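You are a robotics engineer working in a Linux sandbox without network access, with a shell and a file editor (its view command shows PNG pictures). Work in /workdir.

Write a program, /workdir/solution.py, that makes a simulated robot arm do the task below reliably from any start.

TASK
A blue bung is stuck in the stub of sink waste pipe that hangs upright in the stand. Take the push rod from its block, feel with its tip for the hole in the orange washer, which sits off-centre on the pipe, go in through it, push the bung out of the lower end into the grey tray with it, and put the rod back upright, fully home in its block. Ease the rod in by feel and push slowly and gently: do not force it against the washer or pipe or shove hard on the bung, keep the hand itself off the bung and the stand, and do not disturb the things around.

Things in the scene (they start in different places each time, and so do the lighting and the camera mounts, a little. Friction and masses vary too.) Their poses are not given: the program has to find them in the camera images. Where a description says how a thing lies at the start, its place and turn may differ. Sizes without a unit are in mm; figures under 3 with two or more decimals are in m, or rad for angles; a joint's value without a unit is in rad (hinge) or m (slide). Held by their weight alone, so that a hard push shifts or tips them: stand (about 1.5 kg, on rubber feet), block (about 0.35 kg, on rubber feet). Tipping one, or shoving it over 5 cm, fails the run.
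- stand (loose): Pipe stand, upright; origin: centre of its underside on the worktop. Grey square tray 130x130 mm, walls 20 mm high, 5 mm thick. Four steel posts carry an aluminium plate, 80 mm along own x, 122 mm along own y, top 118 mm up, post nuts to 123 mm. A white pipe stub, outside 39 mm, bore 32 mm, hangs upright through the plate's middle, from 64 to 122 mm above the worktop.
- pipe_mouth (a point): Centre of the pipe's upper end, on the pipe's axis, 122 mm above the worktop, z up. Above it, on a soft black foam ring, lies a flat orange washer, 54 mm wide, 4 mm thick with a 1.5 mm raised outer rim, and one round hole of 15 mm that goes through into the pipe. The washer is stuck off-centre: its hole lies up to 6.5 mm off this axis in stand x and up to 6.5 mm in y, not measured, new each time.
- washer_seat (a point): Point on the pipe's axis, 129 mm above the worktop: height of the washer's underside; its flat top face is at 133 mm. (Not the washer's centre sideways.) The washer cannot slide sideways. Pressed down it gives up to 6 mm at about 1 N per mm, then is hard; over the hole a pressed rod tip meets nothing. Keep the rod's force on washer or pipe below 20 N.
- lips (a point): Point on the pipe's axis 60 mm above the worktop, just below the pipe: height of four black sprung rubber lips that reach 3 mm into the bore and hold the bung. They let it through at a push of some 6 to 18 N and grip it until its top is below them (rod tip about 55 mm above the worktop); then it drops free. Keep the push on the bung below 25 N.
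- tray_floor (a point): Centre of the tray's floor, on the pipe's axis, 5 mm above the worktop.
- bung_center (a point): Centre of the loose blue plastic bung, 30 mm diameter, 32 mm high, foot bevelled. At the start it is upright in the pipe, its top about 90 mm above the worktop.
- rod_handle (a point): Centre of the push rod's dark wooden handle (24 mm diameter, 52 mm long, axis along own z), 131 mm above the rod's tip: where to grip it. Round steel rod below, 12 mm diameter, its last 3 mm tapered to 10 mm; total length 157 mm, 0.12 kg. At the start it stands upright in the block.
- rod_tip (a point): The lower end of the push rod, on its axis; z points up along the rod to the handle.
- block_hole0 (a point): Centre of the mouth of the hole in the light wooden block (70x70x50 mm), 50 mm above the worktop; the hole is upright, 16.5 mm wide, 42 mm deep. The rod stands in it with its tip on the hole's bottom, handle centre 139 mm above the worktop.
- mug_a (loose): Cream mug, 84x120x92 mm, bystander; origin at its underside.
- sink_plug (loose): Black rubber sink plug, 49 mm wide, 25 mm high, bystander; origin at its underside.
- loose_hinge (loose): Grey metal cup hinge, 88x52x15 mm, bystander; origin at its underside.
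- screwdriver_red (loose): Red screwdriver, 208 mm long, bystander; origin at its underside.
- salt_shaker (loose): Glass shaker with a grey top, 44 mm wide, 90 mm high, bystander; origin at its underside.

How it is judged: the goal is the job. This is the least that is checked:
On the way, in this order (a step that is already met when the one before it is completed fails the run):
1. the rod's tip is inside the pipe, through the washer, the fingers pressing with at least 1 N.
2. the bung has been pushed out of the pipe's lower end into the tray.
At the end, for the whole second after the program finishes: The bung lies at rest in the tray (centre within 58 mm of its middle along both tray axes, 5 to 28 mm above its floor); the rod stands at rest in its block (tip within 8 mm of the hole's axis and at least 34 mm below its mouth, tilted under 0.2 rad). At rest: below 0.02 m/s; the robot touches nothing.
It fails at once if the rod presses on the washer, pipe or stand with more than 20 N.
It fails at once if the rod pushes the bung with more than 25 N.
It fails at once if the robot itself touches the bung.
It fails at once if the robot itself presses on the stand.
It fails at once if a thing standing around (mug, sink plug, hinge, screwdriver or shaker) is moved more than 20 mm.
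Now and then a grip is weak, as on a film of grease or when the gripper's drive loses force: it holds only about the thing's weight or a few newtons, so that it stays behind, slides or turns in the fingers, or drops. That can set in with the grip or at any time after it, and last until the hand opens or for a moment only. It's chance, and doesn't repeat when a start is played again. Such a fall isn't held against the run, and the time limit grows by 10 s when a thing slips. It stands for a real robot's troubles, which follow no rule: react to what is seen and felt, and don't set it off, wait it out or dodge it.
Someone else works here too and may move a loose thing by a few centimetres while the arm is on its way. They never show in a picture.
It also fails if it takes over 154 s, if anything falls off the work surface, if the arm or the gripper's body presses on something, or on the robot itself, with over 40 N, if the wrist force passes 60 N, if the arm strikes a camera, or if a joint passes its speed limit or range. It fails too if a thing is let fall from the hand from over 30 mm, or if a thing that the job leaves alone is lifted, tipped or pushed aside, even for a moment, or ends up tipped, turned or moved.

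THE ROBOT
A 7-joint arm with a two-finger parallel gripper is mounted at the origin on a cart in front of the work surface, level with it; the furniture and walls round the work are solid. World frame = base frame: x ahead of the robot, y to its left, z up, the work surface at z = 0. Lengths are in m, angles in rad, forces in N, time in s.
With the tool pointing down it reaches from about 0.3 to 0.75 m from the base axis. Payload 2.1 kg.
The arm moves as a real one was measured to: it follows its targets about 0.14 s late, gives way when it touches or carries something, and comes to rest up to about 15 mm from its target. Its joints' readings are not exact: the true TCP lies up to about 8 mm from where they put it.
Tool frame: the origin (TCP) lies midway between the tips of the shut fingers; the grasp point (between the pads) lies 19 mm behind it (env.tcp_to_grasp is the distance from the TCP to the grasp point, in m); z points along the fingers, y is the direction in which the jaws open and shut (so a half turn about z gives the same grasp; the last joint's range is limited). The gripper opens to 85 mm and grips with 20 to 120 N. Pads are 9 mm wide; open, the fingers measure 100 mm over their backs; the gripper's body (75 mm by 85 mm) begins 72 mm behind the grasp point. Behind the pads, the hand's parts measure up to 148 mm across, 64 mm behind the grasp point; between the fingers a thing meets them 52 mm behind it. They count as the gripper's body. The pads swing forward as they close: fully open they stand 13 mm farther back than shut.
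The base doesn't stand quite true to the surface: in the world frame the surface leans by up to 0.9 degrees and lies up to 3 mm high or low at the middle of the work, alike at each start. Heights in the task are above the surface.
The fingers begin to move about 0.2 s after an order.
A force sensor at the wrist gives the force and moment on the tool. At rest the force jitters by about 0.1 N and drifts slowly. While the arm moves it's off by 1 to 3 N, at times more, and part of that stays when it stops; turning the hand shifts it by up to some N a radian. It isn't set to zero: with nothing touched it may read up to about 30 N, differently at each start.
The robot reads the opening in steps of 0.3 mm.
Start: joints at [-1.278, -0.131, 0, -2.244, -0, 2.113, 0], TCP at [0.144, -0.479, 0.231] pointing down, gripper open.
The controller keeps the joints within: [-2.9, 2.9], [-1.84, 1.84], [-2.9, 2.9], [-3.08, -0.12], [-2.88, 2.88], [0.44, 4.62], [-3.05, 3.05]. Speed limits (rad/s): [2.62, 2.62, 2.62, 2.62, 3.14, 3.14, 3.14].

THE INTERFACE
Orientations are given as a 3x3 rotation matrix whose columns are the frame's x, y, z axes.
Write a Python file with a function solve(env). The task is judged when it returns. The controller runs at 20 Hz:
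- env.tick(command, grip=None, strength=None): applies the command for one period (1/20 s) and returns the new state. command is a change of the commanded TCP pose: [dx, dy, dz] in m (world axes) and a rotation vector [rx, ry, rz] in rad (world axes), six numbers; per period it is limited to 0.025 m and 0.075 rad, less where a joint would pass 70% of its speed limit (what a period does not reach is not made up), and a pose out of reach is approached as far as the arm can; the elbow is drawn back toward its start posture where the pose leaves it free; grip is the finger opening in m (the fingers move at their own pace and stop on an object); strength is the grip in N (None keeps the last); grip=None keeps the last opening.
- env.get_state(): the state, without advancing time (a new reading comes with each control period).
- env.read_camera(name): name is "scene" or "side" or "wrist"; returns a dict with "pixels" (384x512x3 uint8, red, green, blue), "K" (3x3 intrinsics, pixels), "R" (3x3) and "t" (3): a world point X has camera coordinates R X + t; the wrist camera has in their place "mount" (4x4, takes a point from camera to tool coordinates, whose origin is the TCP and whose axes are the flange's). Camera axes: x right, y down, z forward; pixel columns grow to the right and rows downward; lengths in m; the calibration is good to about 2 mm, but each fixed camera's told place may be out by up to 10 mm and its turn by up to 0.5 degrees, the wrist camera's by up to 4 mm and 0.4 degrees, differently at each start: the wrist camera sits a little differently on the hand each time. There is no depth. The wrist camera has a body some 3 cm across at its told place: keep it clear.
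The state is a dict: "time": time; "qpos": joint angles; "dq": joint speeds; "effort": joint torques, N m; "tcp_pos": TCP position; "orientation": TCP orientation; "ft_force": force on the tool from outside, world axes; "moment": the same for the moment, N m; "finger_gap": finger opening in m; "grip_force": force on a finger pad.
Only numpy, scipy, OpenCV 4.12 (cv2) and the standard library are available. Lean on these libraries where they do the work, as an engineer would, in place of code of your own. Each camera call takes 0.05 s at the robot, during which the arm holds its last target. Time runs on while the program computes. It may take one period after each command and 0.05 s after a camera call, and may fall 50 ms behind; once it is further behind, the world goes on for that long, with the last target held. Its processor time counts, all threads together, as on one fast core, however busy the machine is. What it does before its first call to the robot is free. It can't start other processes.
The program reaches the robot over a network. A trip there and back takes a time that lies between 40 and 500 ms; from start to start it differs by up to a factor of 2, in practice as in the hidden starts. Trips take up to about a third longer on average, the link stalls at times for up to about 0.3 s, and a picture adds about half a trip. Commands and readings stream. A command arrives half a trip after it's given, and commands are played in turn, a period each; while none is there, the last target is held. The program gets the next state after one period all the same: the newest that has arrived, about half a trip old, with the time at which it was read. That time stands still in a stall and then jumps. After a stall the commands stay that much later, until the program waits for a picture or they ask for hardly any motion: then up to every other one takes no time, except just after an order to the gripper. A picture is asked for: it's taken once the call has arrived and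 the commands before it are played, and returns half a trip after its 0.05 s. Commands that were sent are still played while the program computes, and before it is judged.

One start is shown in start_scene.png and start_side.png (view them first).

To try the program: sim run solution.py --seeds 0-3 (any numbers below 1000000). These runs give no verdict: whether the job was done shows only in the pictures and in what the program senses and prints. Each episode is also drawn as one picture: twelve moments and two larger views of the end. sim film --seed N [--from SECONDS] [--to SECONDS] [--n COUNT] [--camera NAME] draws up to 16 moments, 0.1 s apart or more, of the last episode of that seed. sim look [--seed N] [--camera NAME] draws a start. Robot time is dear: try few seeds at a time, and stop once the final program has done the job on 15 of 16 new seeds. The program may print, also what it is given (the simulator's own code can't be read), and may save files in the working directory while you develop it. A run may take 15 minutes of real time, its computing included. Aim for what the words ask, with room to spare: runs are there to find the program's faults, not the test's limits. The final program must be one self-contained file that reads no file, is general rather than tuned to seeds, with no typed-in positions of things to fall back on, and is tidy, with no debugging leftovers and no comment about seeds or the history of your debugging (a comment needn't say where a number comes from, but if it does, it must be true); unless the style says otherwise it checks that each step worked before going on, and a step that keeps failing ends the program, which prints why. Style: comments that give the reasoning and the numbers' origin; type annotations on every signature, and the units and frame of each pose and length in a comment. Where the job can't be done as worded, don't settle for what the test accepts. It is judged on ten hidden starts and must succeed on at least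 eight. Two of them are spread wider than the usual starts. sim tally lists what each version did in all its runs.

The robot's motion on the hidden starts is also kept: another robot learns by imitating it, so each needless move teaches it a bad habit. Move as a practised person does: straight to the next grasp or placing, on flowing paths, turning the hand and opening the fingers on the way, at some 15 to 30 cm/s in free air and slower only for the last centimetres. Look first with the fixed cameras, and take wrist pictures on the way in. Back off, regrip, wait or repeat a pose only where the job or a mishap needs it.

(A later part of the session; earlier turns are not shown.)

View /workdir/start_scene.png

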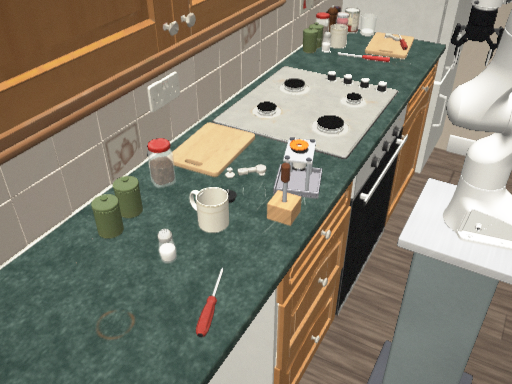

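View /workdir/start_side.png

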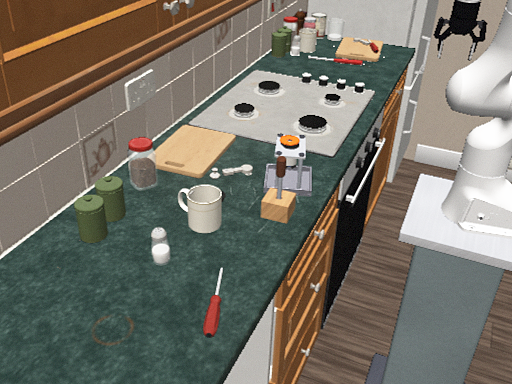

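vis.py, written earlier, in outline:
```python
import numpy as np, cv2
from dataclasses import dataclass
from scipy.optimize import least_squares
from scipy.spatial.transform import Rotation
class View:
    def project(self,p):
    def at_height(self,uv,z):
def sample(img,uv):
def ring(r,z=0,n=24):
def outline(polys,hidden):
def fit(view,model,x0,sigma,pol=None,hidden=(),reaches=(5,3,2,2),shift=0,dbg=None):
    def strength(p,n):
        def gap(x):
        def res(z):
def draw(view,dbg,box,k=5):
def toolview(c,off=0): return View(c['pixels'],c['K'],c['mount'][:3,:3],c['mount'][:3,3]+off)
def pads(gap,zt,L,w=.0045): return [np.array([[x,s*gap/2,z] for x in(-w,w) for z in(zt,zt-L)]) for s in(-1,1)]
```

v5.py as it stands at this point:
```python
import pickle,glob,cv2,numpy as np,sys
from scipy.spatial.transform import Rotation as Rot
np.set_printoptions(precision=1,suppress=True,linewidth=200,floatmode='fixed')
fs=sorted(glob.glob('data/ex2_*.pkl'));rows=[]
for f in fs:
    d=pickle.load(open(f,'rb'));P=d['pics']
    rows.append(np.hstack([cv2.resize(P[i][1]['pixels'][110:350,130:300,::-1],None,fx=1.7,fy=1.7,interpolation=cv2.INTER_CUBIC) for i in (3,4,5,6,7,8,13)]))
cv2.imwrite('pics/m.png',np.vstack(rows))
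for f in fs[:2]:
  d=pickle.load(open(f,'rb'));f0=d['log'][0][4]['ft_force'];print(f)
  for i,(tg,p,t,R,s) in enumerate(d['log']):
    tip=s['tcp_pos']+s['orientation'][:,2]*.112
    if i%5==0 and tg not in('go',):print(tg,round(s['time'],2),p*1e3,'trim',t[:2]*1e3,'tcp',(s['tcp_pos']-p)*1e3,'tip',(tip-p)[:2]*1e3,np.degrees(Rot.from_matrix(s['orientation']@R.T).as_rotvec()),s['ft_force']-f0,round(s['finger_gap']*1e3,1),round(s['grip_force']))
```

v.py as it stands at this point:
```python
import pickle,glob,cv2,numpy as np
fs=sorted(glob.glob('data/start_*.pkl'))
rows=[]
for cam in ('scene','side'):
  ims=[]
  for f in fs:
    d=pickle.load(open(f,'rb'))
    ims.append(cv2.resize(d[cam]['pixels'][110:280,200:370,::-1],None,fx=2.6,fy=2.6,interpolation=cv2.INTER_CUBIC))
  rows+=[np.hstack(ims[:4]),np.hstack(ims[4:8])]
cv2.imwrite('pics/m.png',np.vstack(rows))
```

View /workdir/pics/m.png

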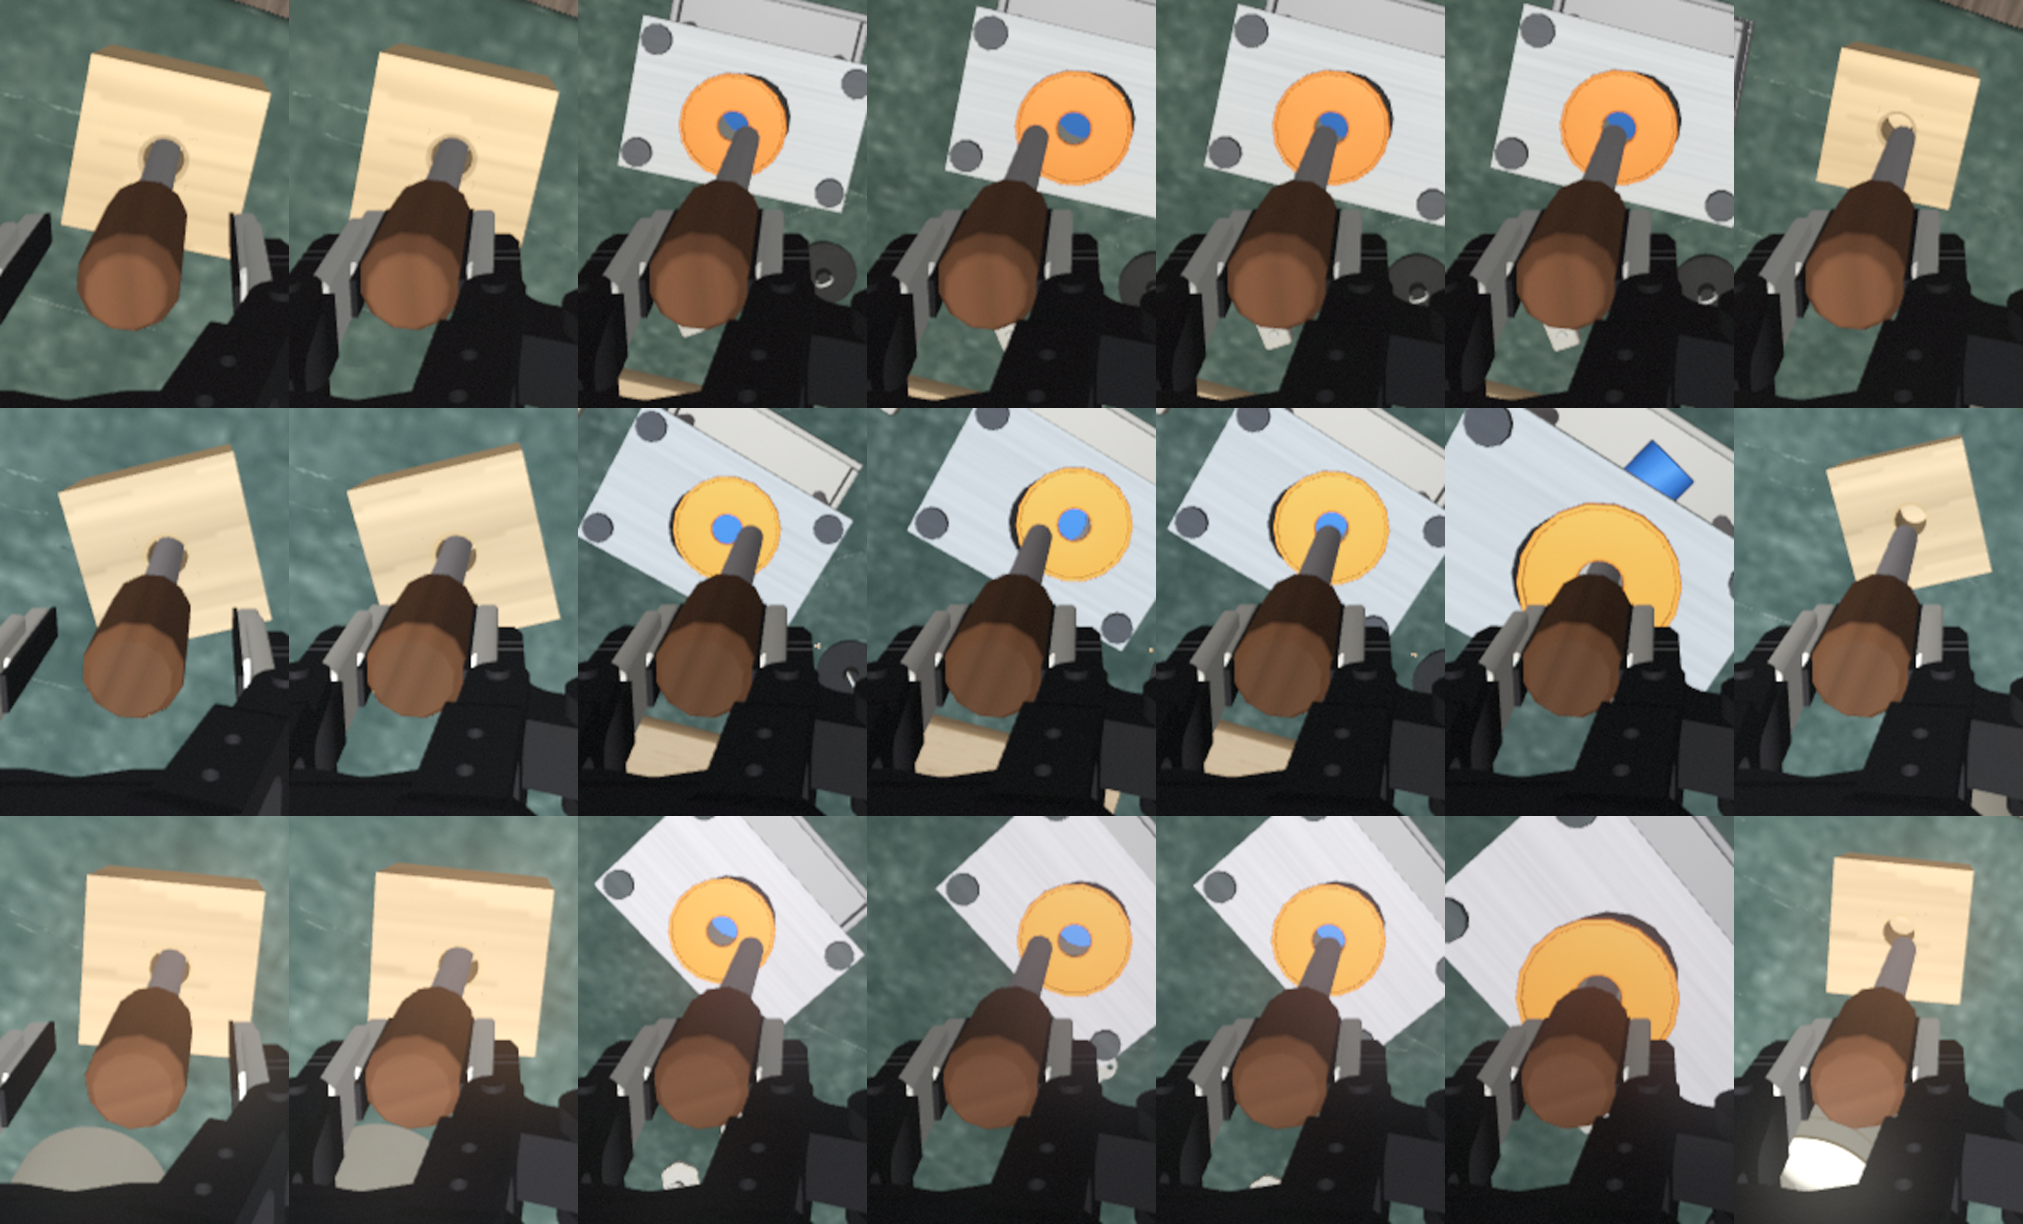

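```bash
cd /workdir; sed -n '176,$p' o.txt | cut -c1-175; cat > t3.py <<'E'
from vis import *
import pickle,glob,time
np.set_printoptions(precision=2,suppress=True,linewidth=200)
ims=[]
def wv(c,s,off): return View(c['pixels'],c['K'],s['orientation']@c['mount'][:3,:3],s['tcp_pos']+s['orientation']@(c['mount'][:3,3]+off))
def blob(m):
    n,l,st,ce=cv2.connectedComponentsWithStats(m); i=1+st[1:,4].argmax(); return np.argwhere(l==i)[:,::-1]
def rod(x):
    R=Rotation.from_rotvec([x[3],x[4],0]).as_matrix()@np.diag([1,-1,-1.]);r,cr,ch,rs=x[5:9]
    return [x[:3]+np.vstack(b)@R.T for b in ([ring(r-cr,.026),ring(r,.026-ch),ring(r,-.026+ch),ring(r-cr,-.026)],[ring(rs,-.026),ring(rs,-.128),ring(rs-.001,-.131)])]
for f in sorted(glob.glob('data/ex2_*.pkl')):
    D=pickle.load(open(f,'rb'));P=D['pics'];off=D['off']
    for k in (4,5,6,7,11,12,13):
        v=toolview(P[k][1],off);dbg=[];t=time.time()
        x,q=fit(v,rod,[0,0,-.019,0,0,.0118,.0024,.006,.006],[.003,.001,.004,.01,.03,.0002,.001,.002,.0002],dbg=dbg,reaches=(6,4,2,2))
        R=Rotation.from_rotvec([x[3],x[4],0]).as_matrix();tip=x[:3]+R[:,2]*.131;s=P[k][3]
        print(k,P[k][4],x*1e3,round(q,2),'tip',tip*1e3,(s['tcp_pos']+s['orientation']@tip)*1e3,round(time.time()-t,3),end=' ')
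        v=wv(P[k][1],s,off);hsv=cv2.cvtColor(v.pixels,cv2.COLOR_RGB2HSV);hid=[cv2.convexHull(p.astype(np.float32)) for p in dbg[0][2]]
        if k in(5,6,7,11):
            pts=blob(cv2.inRange(hsv,(8,120,200),(30,255,255)));wf=v.at_height(cv2.minEnclosingCircle(pts)[0],.133)
            wf,q=fit(v,lambda x:[x+ring(.027,.0015,48)],wf,[.01]*3,pol=[.5,0,-.5],hidden=hid,dbg=dbg);print(wf*1e3,round(q,2))
        else:
            pts=blob(cv2.inRange(hsv,(10,35,200),(35,140,255)))
            w=np.array([v.at_height(p,.05) for p in cv2.convexHull(pts)[:,0]]);(cx,cy),sz,a=cv2.minAreaRect((w[:,:2]*1e3).astype(np.float32))
            sq=np.array([[1,1,0],[1,-1,0],[-1,-1,0],[-1,1,0]])*.035
            b,q=fit(v,lambda x:[x[:3]+Rotation.from_euler('z',x[3]).apply(sq)],[cx/1e3,cy/1e3,.05,np.radians(a)],[.01,.01,.01,.1],pol=[1,0,0],dbg=dbg,hidden=hid);print(b[:3]*1e3,round(q,2))
        if k in(5,13):ims.append(draw(v,dbg,(150,130,290,320),5))
cv2.imwrite('pics/m.png',np.vstack([np.hstack(ims[i::2]) for i in range(2)]))
E
python3 t3.py
```

View /workdir/pics/m.png

```text
in 30.23 [534.9  60.2 234.6] trim [-2.4  2.3] tcp [ 0.2 -0.1  6.3] tip [-1.8 -0.6] [-0.3  1.0  0.9] [-1.3 -3.4 -1.1] 22.0 59
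in 30.49 [534.9  60.2 231.6] trim [-2.0  2.4] tcp [-0.2 -0.1  7.0] tip [-2.1 -0.6] [-0.3  1.0  0.9] [-1.0 -3.5 -1.1] 22.0 59
in 30.77 [534.9  60.2 228.6] trim [-1.5  2.6] tcp [-0.6 -0.1  7.6] tip [-2.3 -0.6] [-0.2  0.9  0.9] [-0.9 -3.0 -1.2] 22.0 59
in 30.99 [534.9  60.2 225.6] trim [-0.8  2.7] tcp [-0.9 -0.1  8.6] tip [-2.5 -0.6] [-0.2  0.8  0.9] [-1.4 -3.6 -1.5] 22.0 59
in 31.24 [534.9  60.2 222.6] trim [-0.1  2.8] tcp [-1.3 -0.1  9.4] tip [-2.8 -0.6] [-0.2  0.8  0.9] [-1.4 -4.1 -1.0] 22.0 59
in 31.49 [534.9  60.2 220.5] trim [0.6 2.9] tcp [-1.7 -0.1  9.4] tip [-3.0 -0.6] [-0.2  0.7  0.9] [-1.1 -3.6 -1.7] 22.0 59
in 31.77 [534.9  60.2 220.2] trim [1.3 3.1] tcp [-1.8 -0.1  7.3] tip [-3.0 -0.5] [-0.2  0.6  0.9] [-1.4 -4.2 -1.6] 22.0 59
push 32.02 [534.9  60.2 220.1] trim [1.4 3.1] tcp [-1.2 -0.0  4.4] tip [-2.4 -0.5] [-0.2  0.6  0.9] [-1.2 -3.4 -1.0] 22.0 59
push 32.25 [534.9  60.2 218.7] trim [1.4 3.1] tcp [-0.6  0.0  3.9] tip [-1.9 -0.4] [-0.2  0.7  0.9] [-1.0 -3.5 -1.2] 22.0 59
push 32.51 [534.9  60.2 216.2] trim [1.4 3.1] tcp [-0.4  0.1  6.1] tip [-1.7 -0.4] [-0.2  0.6  0.9] [-1.4 -3.9 -1.2] 22.0 59
push 32.77 [534.9  60.2 213.7] trim [1.4 3.1] tcp [-0.2  0.1  8.4] tip [-1.5 -0.3] [-0.2  0.6  0.9] [-1.4 -4.0 -1.4] 22.0 59
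push 32.92 [534.9  60.2 211.2] trim [1.4 3.1] tcp [ 0.1  0.1 10.0] tip [-1.1 -0.3] [-0.2  0.6  0.9] [-1.1 -3.7 -1.7] 22.0 59
push 33.26 [534.9  60.2 208.7] trim [1.4 3.1] tcp [0.4 0.2 8.9] tip [-0.8 -0.3] [-0.2  0.6  0.9] [-0.8 -3.2 -1.1] 22.0 59
push 33.49 [534.9  60.2 206.2] trim [1.4 3.1] tcp [0.4 0.2 9.1] tip [-0.8 -0.3] [-0.2  0.6  0.9] [-1.5 -3.7 -1.6] 22.0 59
push 33.76 [534.9  60.2 203.7] trim [1.4 3.1] tcp [0.4 0.2 9.0] tip [-0.8 -0.3] [-0.2  0.6  0.9] [-1.0 -4.0 -1.3] 22.0 59
push 33.94 [534.9  60.2 201.2] trim [1.4 3.1] tcp [0.4 0.2 9.8] tip [-0.9 -0.3] [-0.2  0.6  0.9] [-1.1 -3.8 -1.0] 22.0 59
push 34.23 [534.9  60.2 198.7] trim [1.4 3.1] tcp [0.4 0.2 9.7] tip [-0.8 -0.3] [-0.2  0.6  0.9] [-1.2 -3.4 -0.7] 22.0 59
push 34.49 [534.9  60.2 196.2] trim [1.4 3.1] tcp [0.4 0.2 9.6] tip [-0.8 -0.3] [-0.2  0.6  0.9] [-1.1 -3.5 -1.2] 22.0 59
push 34.7 [534.9  60.2 193.7] trim [1.4 3.1] tcp [ 0.4  0.2 10.0] tip [-0.8 -0.3] [-0.2  0.6  0.9] [-1.5 -3.4 -1.3] 22.0 59
push 35.02 [534.9  60.2 191.2] trim [1.4 3.1] tcp [ 0.6  0.3 11.1] tip [-0.5 -0.2] [-0.2  0.6  0.9] [-1.7 -3.1  0.2] 22.0 59
push 35.25 [534.9  60.2 188.7] trim [1.4 3.1] tcp [ 0.7  0.6 13.1] tip [-0.4  0.1] [-0.2  0.5  0.9] [-1.8 -3.3  1.3] 22.0 59
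push 35.51 [534.9  60.2 186.2] trim [1.4 3.1] tcp [ 0.7  0.8 14.8] tip [-0.2  0.3] [-0.2  0.5  0.9] [-2.0 -2.9  2.5] 22.0 59
push 35.74 [534.9  60.2 183.7] trim [1.4 3.1] tcp [ 0.6  0.9 16.7] tip [-0.2  0.5] [-0.2  0.4  0.9] [-2.6 -3.0  3.5] 22.0 59
push 36.02 [534.9  60.2 181.2] trim [1.4 3.1] tcp [ 0.5  1.1 18.2] tip [-0.2  0.7] [-0.2  0.4  0.9] [-2.3 -2.6  3.5] 22.0 59
push 36.26 [534.9  60.2 178.7] trim [1.4 3.1] tcp [ 0.3  1.3 19.3] tip [-0.3  1.0] [-0.2  0.3  0.9] [-2.3 -2.5  4.6] 22.0 59
push 36.51 [534.9  60.2 176.2] trim [1.4 3.1] tcp [ 0.3  1.5 19.7] tip [-0.3  1.1] [-0.2  0.3  1.0] [-2.4 -2.8  4.6] 22.0 59
push 36.75 [534.9  60.2 173.7] trim [1.4 3.1] tcp [ 0.1  1.8 19.6] tip [-0.5  1.4] [-0.2  0.3  1.0] [-2.8 -2.9  4.2] 22.0 59
push 37.02 [534.9  60.2 171.2] trim [1.4 3.1] tcp [ 0.1  1.8 19.0] tip [-0.5  1.4] [-0.2  0.3  1.0] [-2.7 -3.0  4.1] 22.0 59
push 37.19 [534.9  60.2 168.7] trim [1.4 3.1] tcp [ 0.2  1.8 19.4] tip [-0.4  1.4] [-0.2  0.3  1.0] [-2.7 -2.9  4.1] 22.0 59
push 37.5 [534.9  60.2 166.2] trim [1.4 3.1] tcp [ 0.3  1.8 18.7] tip [-0.3  1.4] [-0.2  0.3  1.0] [-2.3 -3.3  4.3] 22.0 59
push 37.76 [534.9  60.2 163.7] trim [1.4 3.1] tcp [ 0.4  1.8 18.9] tip [-0.3  1.4] [-0.2  0.3  1.0] [-2.5 -3.1  3.9] 22.0 59
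push 38.01 [534.9  60.2 161.2] trim [1.4 3.1] tcp [ 0.4  1.8 19.5] tip [-0.2  1.4] [-0.2  0.3  1.0] [-2.4 -3.0  4.1] 22.0 59
push 38.26 [534.9  60.2 158.7] trim [1.4 3.1] tcp [ 0.4  1.8 19.6] tip [-0.2  1.5] [-0.2  0.3  1.0] [-2.6 -3.8  4.2] 22.0 59
push 38.48 [534.9  60.2 156.2] trim [1.4 3.1] tcp [ 0.4  1.8 19.5] tip [-0.2  1.4] [-0.2  0.3  1.0] [-1.7 -3.7  1.2] 22.0 59
push 38.77 [534.9  60.2 154.2] trim [1.4 3.1] tcp [ 0.7  1.8 11.1] tip [-0.3  1.4] [-0.2  0.5  1.0] [-1.3 -5.0 -0.7] 22.0 59
push 38.99 [534.9  60.2 154.2] trim [1.4 3.1] tcp [0.8 1.8 8.2] tip [-0.3  1.4] [-0.2  0.6  1.0] [-1.4 -4.5 -0.6] 22.0 59
push 39.25 [534.9  60.2 154.2] trim [1.4 3.1] tcp [0.8 1.8 6.7] tip [-0.3  1.4] [-0.2  0.5  1.0] [-1.4 -4.5 -0.2] 22.0 59
push 39.52 [534.9  60.2 154.2] trim [1.4 3.1] tcp [0.8 1.8 3.9] tip [-0.3  1.4] [-0.2  0.5  1.0] [-1.2 -4.1 -0.8] 22.0 59
push 39.73 [534.9  60.2 154.2] trim [1.4 3.1] tcp [0.8 1.8 3.4] tip [-0.3  1.4] [-0.2  0.6  1.0] [-1.3 -4.3 -0.8] 22.0 59
push 40.02 [534.9  60.2 154.2] trim [1.4 3.1] tcp [0.8 1.8 3.4] tip [-0.3  1.4] [-0.2  0.6  1.0] [-1.5 -4.3 -0.9] 22.0 59
out 42.51 [534.9  60.2 154.2] trim [1.4 3.1] tcp [0.8 1.8 3.4] tip [-0.3  1.4] [-0.2  0.6  1.0] [-1.5 -4.2 -0.7] 22.0 59
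out 42.73 [534.9  60.2 156.9] trim [1.4 3.1] tcp [0.8 1.8 0.8] tip [-0.3  1.4] [-0.2  0.6  1.0] [-1.5 -4.3 -0.7] 22.0 59
out 43.02 [534.9  60.2 169.2] trim [1.4 3.1] tcp [  0.8   1.8 -11.6] tip [-0.3  1.4] [-0.2  0.6  1.0] [-1.4 -4.3 -0.7] 22.0 59
out 43.27 [534.9  60.2 184.2] trim [1.4 3.1] tcp [  0.8   1.8 -26.6] tip [-0.3  1.4] [-0.2  0.6  1.0] [-1.5 -4.3 -0.8] 22.0 59
out 43.52 [534.9  60.2 199.2] trim [1.4 3.1] tcp [  0.9   1.8 -41.5] tip [-0.2  1.4] [-0.2  0.6  1.0] [-1.8 -4.1 -1.1] 22.0 59
out 43.79 [534.9  60.2 214.2] trim [1.4 3.1] tcp [  1.1   1.8 -50.9] tip [-0.3  1.3] [-0.2  0.7  1.0] [-2.0 -4.7 -1.8] 22.0 59
out 44.02 [534.9  60.2 229.2] trim [1.4 3.1] tcp [  1.0   1.7 -54.1] tip [-0.4  1.3] [-0.2  0.7  1.0] [-2.4 -3.9 -1.9] 22.0 59
out 44.29 [534.9  60.2 244.2] trim [1.4 3.1] tcp [  0.9   1.7 -50.7] tip [-0.5  1.2] [-0.2  0.7  0.9] [-2.0 -4.7 -1.3] 22.0 59
out 44.49 [534.9  60.2 259.2] trim [1.4 3.1] tcp [  0.8   1.7 -53.6] tip [-0.6  1.2] [-0.2  0.7  0.9] [-2.7 -3.5 -1.2] 22.0 59
out 44.8 [534.9  60.2 271.9] trim [1.4 3.1] tcp [  0.8   1.7 -48.1] tip [-0.7  1.2] [-0.2  0.8  0.9] [-1.7 -4.6 -1.9] 22.0 59
out 45.04 [534.9  60.2 275.0] trim [1.4 3.1] tcp [  0.8   1.6 -36.7] tip [-0.7  1.2] [-0.2  0.8  0.9] [-2.8 -3.7 -2.5] 22.0 59
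out 45.28 [534.9  60.2 275.0] trim [1.4 3.1] tcp [  3.5   1.9 -21.2] tip [2.7 1.5] [-0.2  0.4  0.9] [-0.9 -3.9 -2.2] 22.0 59
back 46.35 [534.9  60.3 275.0] trim [1.4 3.1] tcp [ 4.7  2.0 -7.0] tip [4.2 1.6] [-0.2  0.2  0.9] [-1.5 -3.5 -1.4] 22.0 59
back 46.62 [531.0  68.6 274.8] trim [1.4 3.1] tcp [ 8.6 -6.3 -6.7] tip [ 8.2 -6.7] [-0.2  0.2  0.9] [-1.4 -3.7 -1.4] 22.0 59
back 46.88 [513.2 106.5 273.9] trim [1.4 3.1] tcp [ 26.3 -44.2  -5.8] tip [ 25.9 -44.6] [-0.2  0.2  0.9] [-1.4 -3.5 -1.4] 22.0 59
back 47.13 [487.2 162.1 272.5] trim [1.4 3.1] tcp [ 52.0 -98.9  -4.5] tip [ 51.6 -99.3] [-0.2  0.3  0.9] [-1.4 -3.8 -1.6] 22.0 59
back 47.38 [461.1 217.7 270.6] trim [1.4 3.1] tcp [  73.0 -132.9   -1.8] tip [  72.2 -133.5] [-0.3  0.4  0.7] [-0.3 -3.5 -3.1] 22.0 59
back 47.61 [443.2 256.1 260.1] trim [1.4 3.1] tcp [  73.0 -124.3    9.0] tip [  72.0 -125.3] [-0.5  0.5  0.9] [-2.3 -4.2 -2.3] 22.0 59
back 47.86 [439.1 264.8 234.5] trim [1.4 3.1] tcp [ 47.2 -73.5  34.1] tip [ 45.9 -74.9] [-0.7  0.7  1.0] [-1.7 -0.8 -2.0] 22.0 59
back 48.1 [439.0 264.9 207.8] trim [1.4 3.1] tcp [ 23.0 -29.2  58.7] tip [ 21.5 -30.9] [-0.9  0.8  1.1] [-0.3 -2.6 -1.8] 22.0 59
back 48.38 [439.0 264.9 196.0] trim [1.4 3.1] tcp [ 5.8 -0.8 57.2] tip [ 5.2 -2.3] [-0.8  0.3  1.1] [-1.9 -3.6 -1.3] 22.0 59
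back 48.63 [439.0 264.9 195.0] trim [1.4 3.1] tcp [ 2.3 -0.0 31.0] tip [ 1.9 -1.1] [-0.6  0.2  1.0] [-2.3 -4.2 -1.0] 22.0 59
back 49.67 [439.0 264.9 195.0] trim [1.4 3.1] tcp [1.8 0.3 0.9] tip [ 0.4 -0.2] [-0.3  0.7  0.8] [-1.7 -3.8 -1.4] 22.0 59
back 49.9 [439.0 264.9 195.0] trim [1.4 3.1] tcp [1.8 0.3 0.9] tip [ 0.5 -0.3] [-0.3  0.7  0.8] [-1.8 -3.7 -1.4] 22.0 59
back 50.18 [439.0 264.9 195.0] trim [1.4 3.1] tcp [1.8 0.3 0.9] tip [ 0.5 -0.2] [-0.3  0.7  0.8] [-1.8 -3.8 -1.4] 22.0 59
back 50.43 [439.0 264.9 195.0] trim [1.4 3.1] tcp [1.8 0.3 0.9] tip [ 0.4 -0.2] [-0.3  0.7  0.8] [-1.7 -3.8 -1.3] 22.0 59
4 close [ -2.16  -0.24 -20.07 -15.62  69.01  11.95   2.     5.01   6.14] 0.77 tip [  6.87   1.8  110.6 ] [437.48 239.83  11.83] 0.037 [430.84 239.32  53.07] 0.88
5 lift [ -1.99  -0.11 -20.33  -1.16  27.2   12.01   3.37   6.87   5.84] 0.75 tip [  1.57   0.05 110.62] [478.95  83.69 161.37] 0.057 [482.88  75.71 129.99] 1.0
6 touch [ -2.11  -0.13 -20.45  -1.19  24.01  12.01   3.27   6.98   5.85] 0.76 tip [  1.04   0.03 110.51] [490.3   60.65 132.91] 0.034 [482.34  76.24 127.44] 1.0
7 up [ -2.04  -0.12 -20.31  -0.64  26.5   12.01   3.29   6.92   5.84] 0.75 tip [  1.43  -0.03 110.64] [486.33  75.07 135.08] 0.058 [482.42  76.43 129.95] 1.0
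11 out [ -2.09  -0.13 -20.71  -0.05  24.7   11.99   3.61   6.56   5.8 ] 0.79 tip [  1.14  -0.12 110.25] [483.8   75.16 155.79] 0.047 [482.64  76.04 129.95] 1.0
12 back [ -2.1   -0.14 -20.86  -1.17  26.02  12.     3.66   6.66   5.86] 0.78 tip [  1.31   0.02 110.1 ] [427.05 241.62  84.08] 0.045 [431.59 238.94  54.43] 1.0
13 back [ -2.11  -0.15 -20.87  -1.68  26.75  11.99   3.62   6.68   5.86] 0.78 tip [  1.39   0.07 110.09] [426.62 242.76  84.32] 0.039 [431.58 238.98  54.41] 1.0
4 close [ -2.24  -0.29 -19.02 -11.12  64.11  11.89   1.44   5.67   6.13] 0.77 tip [  6.15   1.16 111.7 ] [444.63 266.26  11.39] 0.039 [438.3  265.82  53.39] 0.92
5 lift [ -1.77  -0.   -23.47   6.51  16.04  12.01   0.79   6.14   5.82] 0.76 tip [  0.33  -0.86 107.51] [526.8   72.58 162.03] 0.058 [534.13  60.3  130.03] 1.0
6 touch [ -2.14  -0.14 -21.47   4.33  18.74  11.95   1.48   7.01   5.84] 0.72 tip [  0.31  -0.71 109.51] [542.34  46.76 134.33] 0.048 [533.78  60.43 128.08] 1.0
7 up [ -1.89  -0.09 -18.89   3.45  25.19  11.96   2.6    7.32   5.87] 0.75 tip [  1.41  -0.55 112.07] [537.01  60.63 135.04] 0.031 [533.87  60.47 130.28] 1.0
11 out [ -2.34  -0.26 -20.4   -1.87  25.4   11.94   2.02   8.08   5.82] 0.71 tip [  0.98  -0.01 110.56] [540.04  62.27 157.48] 0.048 [534.02  60.19 130.07] 1.0
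12 back [ -1.99  -0.06 -19.93   4.25   9.5   11.98   3.57   7.48   5.77] 0.73 tip [ -0.74  -0.61 111.06] [438.56 265.01  84.88] 0.039 [438.87 265.4   54.82] 1.0
13 back [ -2.08  -0.12 -20.02  -0.76  22.72  11.98   3.24   7.01   5.85] 0.76 tip [  0.9   -0.02 110.94] [440.09 265.48  85.07] 0.053 [438.84 265.47  54.77] 1.0
4 close [ -2.35  -0.35 -17.69  -2.93  62.39  11.82   1.34   5.75   6.08] 0.81 tip [  5.81   0.03 113.05] [451.63 333.51  12.1 ] 0.035 [444.85 333.11  54.21] 0.88
5 lift [ -1.56   0.24 -20.99  16.42  16.7   11.94   0.68   6.37   5.81] 0.65 tip [  0.63  -1.91 109.97] [463.2  100.27 159.91] 0.059 [467.77  84.26 130.4 ] 0.99
6 touch [ -2.22  -0.2  -18.39   9.82  21.41  11.87   2.79   6.65   5.86] 0.77 tip [  0.58  -1.49 112.57] [476.    71.06 132.17] 0.034 [467.1   84.68 127.57] 0.99
7 up [ -1.55   0.25 -20.97  16.44  16.47  11.94   0.68   6.45   5.82] 0.63 tip [  0.61  -1.91 109.99] [468.69  86.34 138.78] 0.058 [467.3   84.61 129.9 ] 1.0
11 out [ -2.01  -0.03 -23.14   3.75  15.33  12.     0.69   6.14   5.76] 0.68 tip [ -0.01  -0.52 107.84] [472.94  85.28 161.03] 0.054 [467.48  84.41 129.59] 0.99
12 back [  0.31   0.62 -18.36   3.92   9.26  11.91  -0.31   6.     5.93] 0.56 tip [  1.53   0.1  112.63] [445.49 338.27  83.63] 0.055 [446.07 332.44  55.51] 1.0
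13 back [  0.32   0.65 -17.76   3.65  11.75  11.91  -0.28   6.     5.94] 0.58 tip [  1.86   0.17 113.23] [446.5  337.47  82.77] 0.053 [445.96 332.56  55.6 ] 1.0
```

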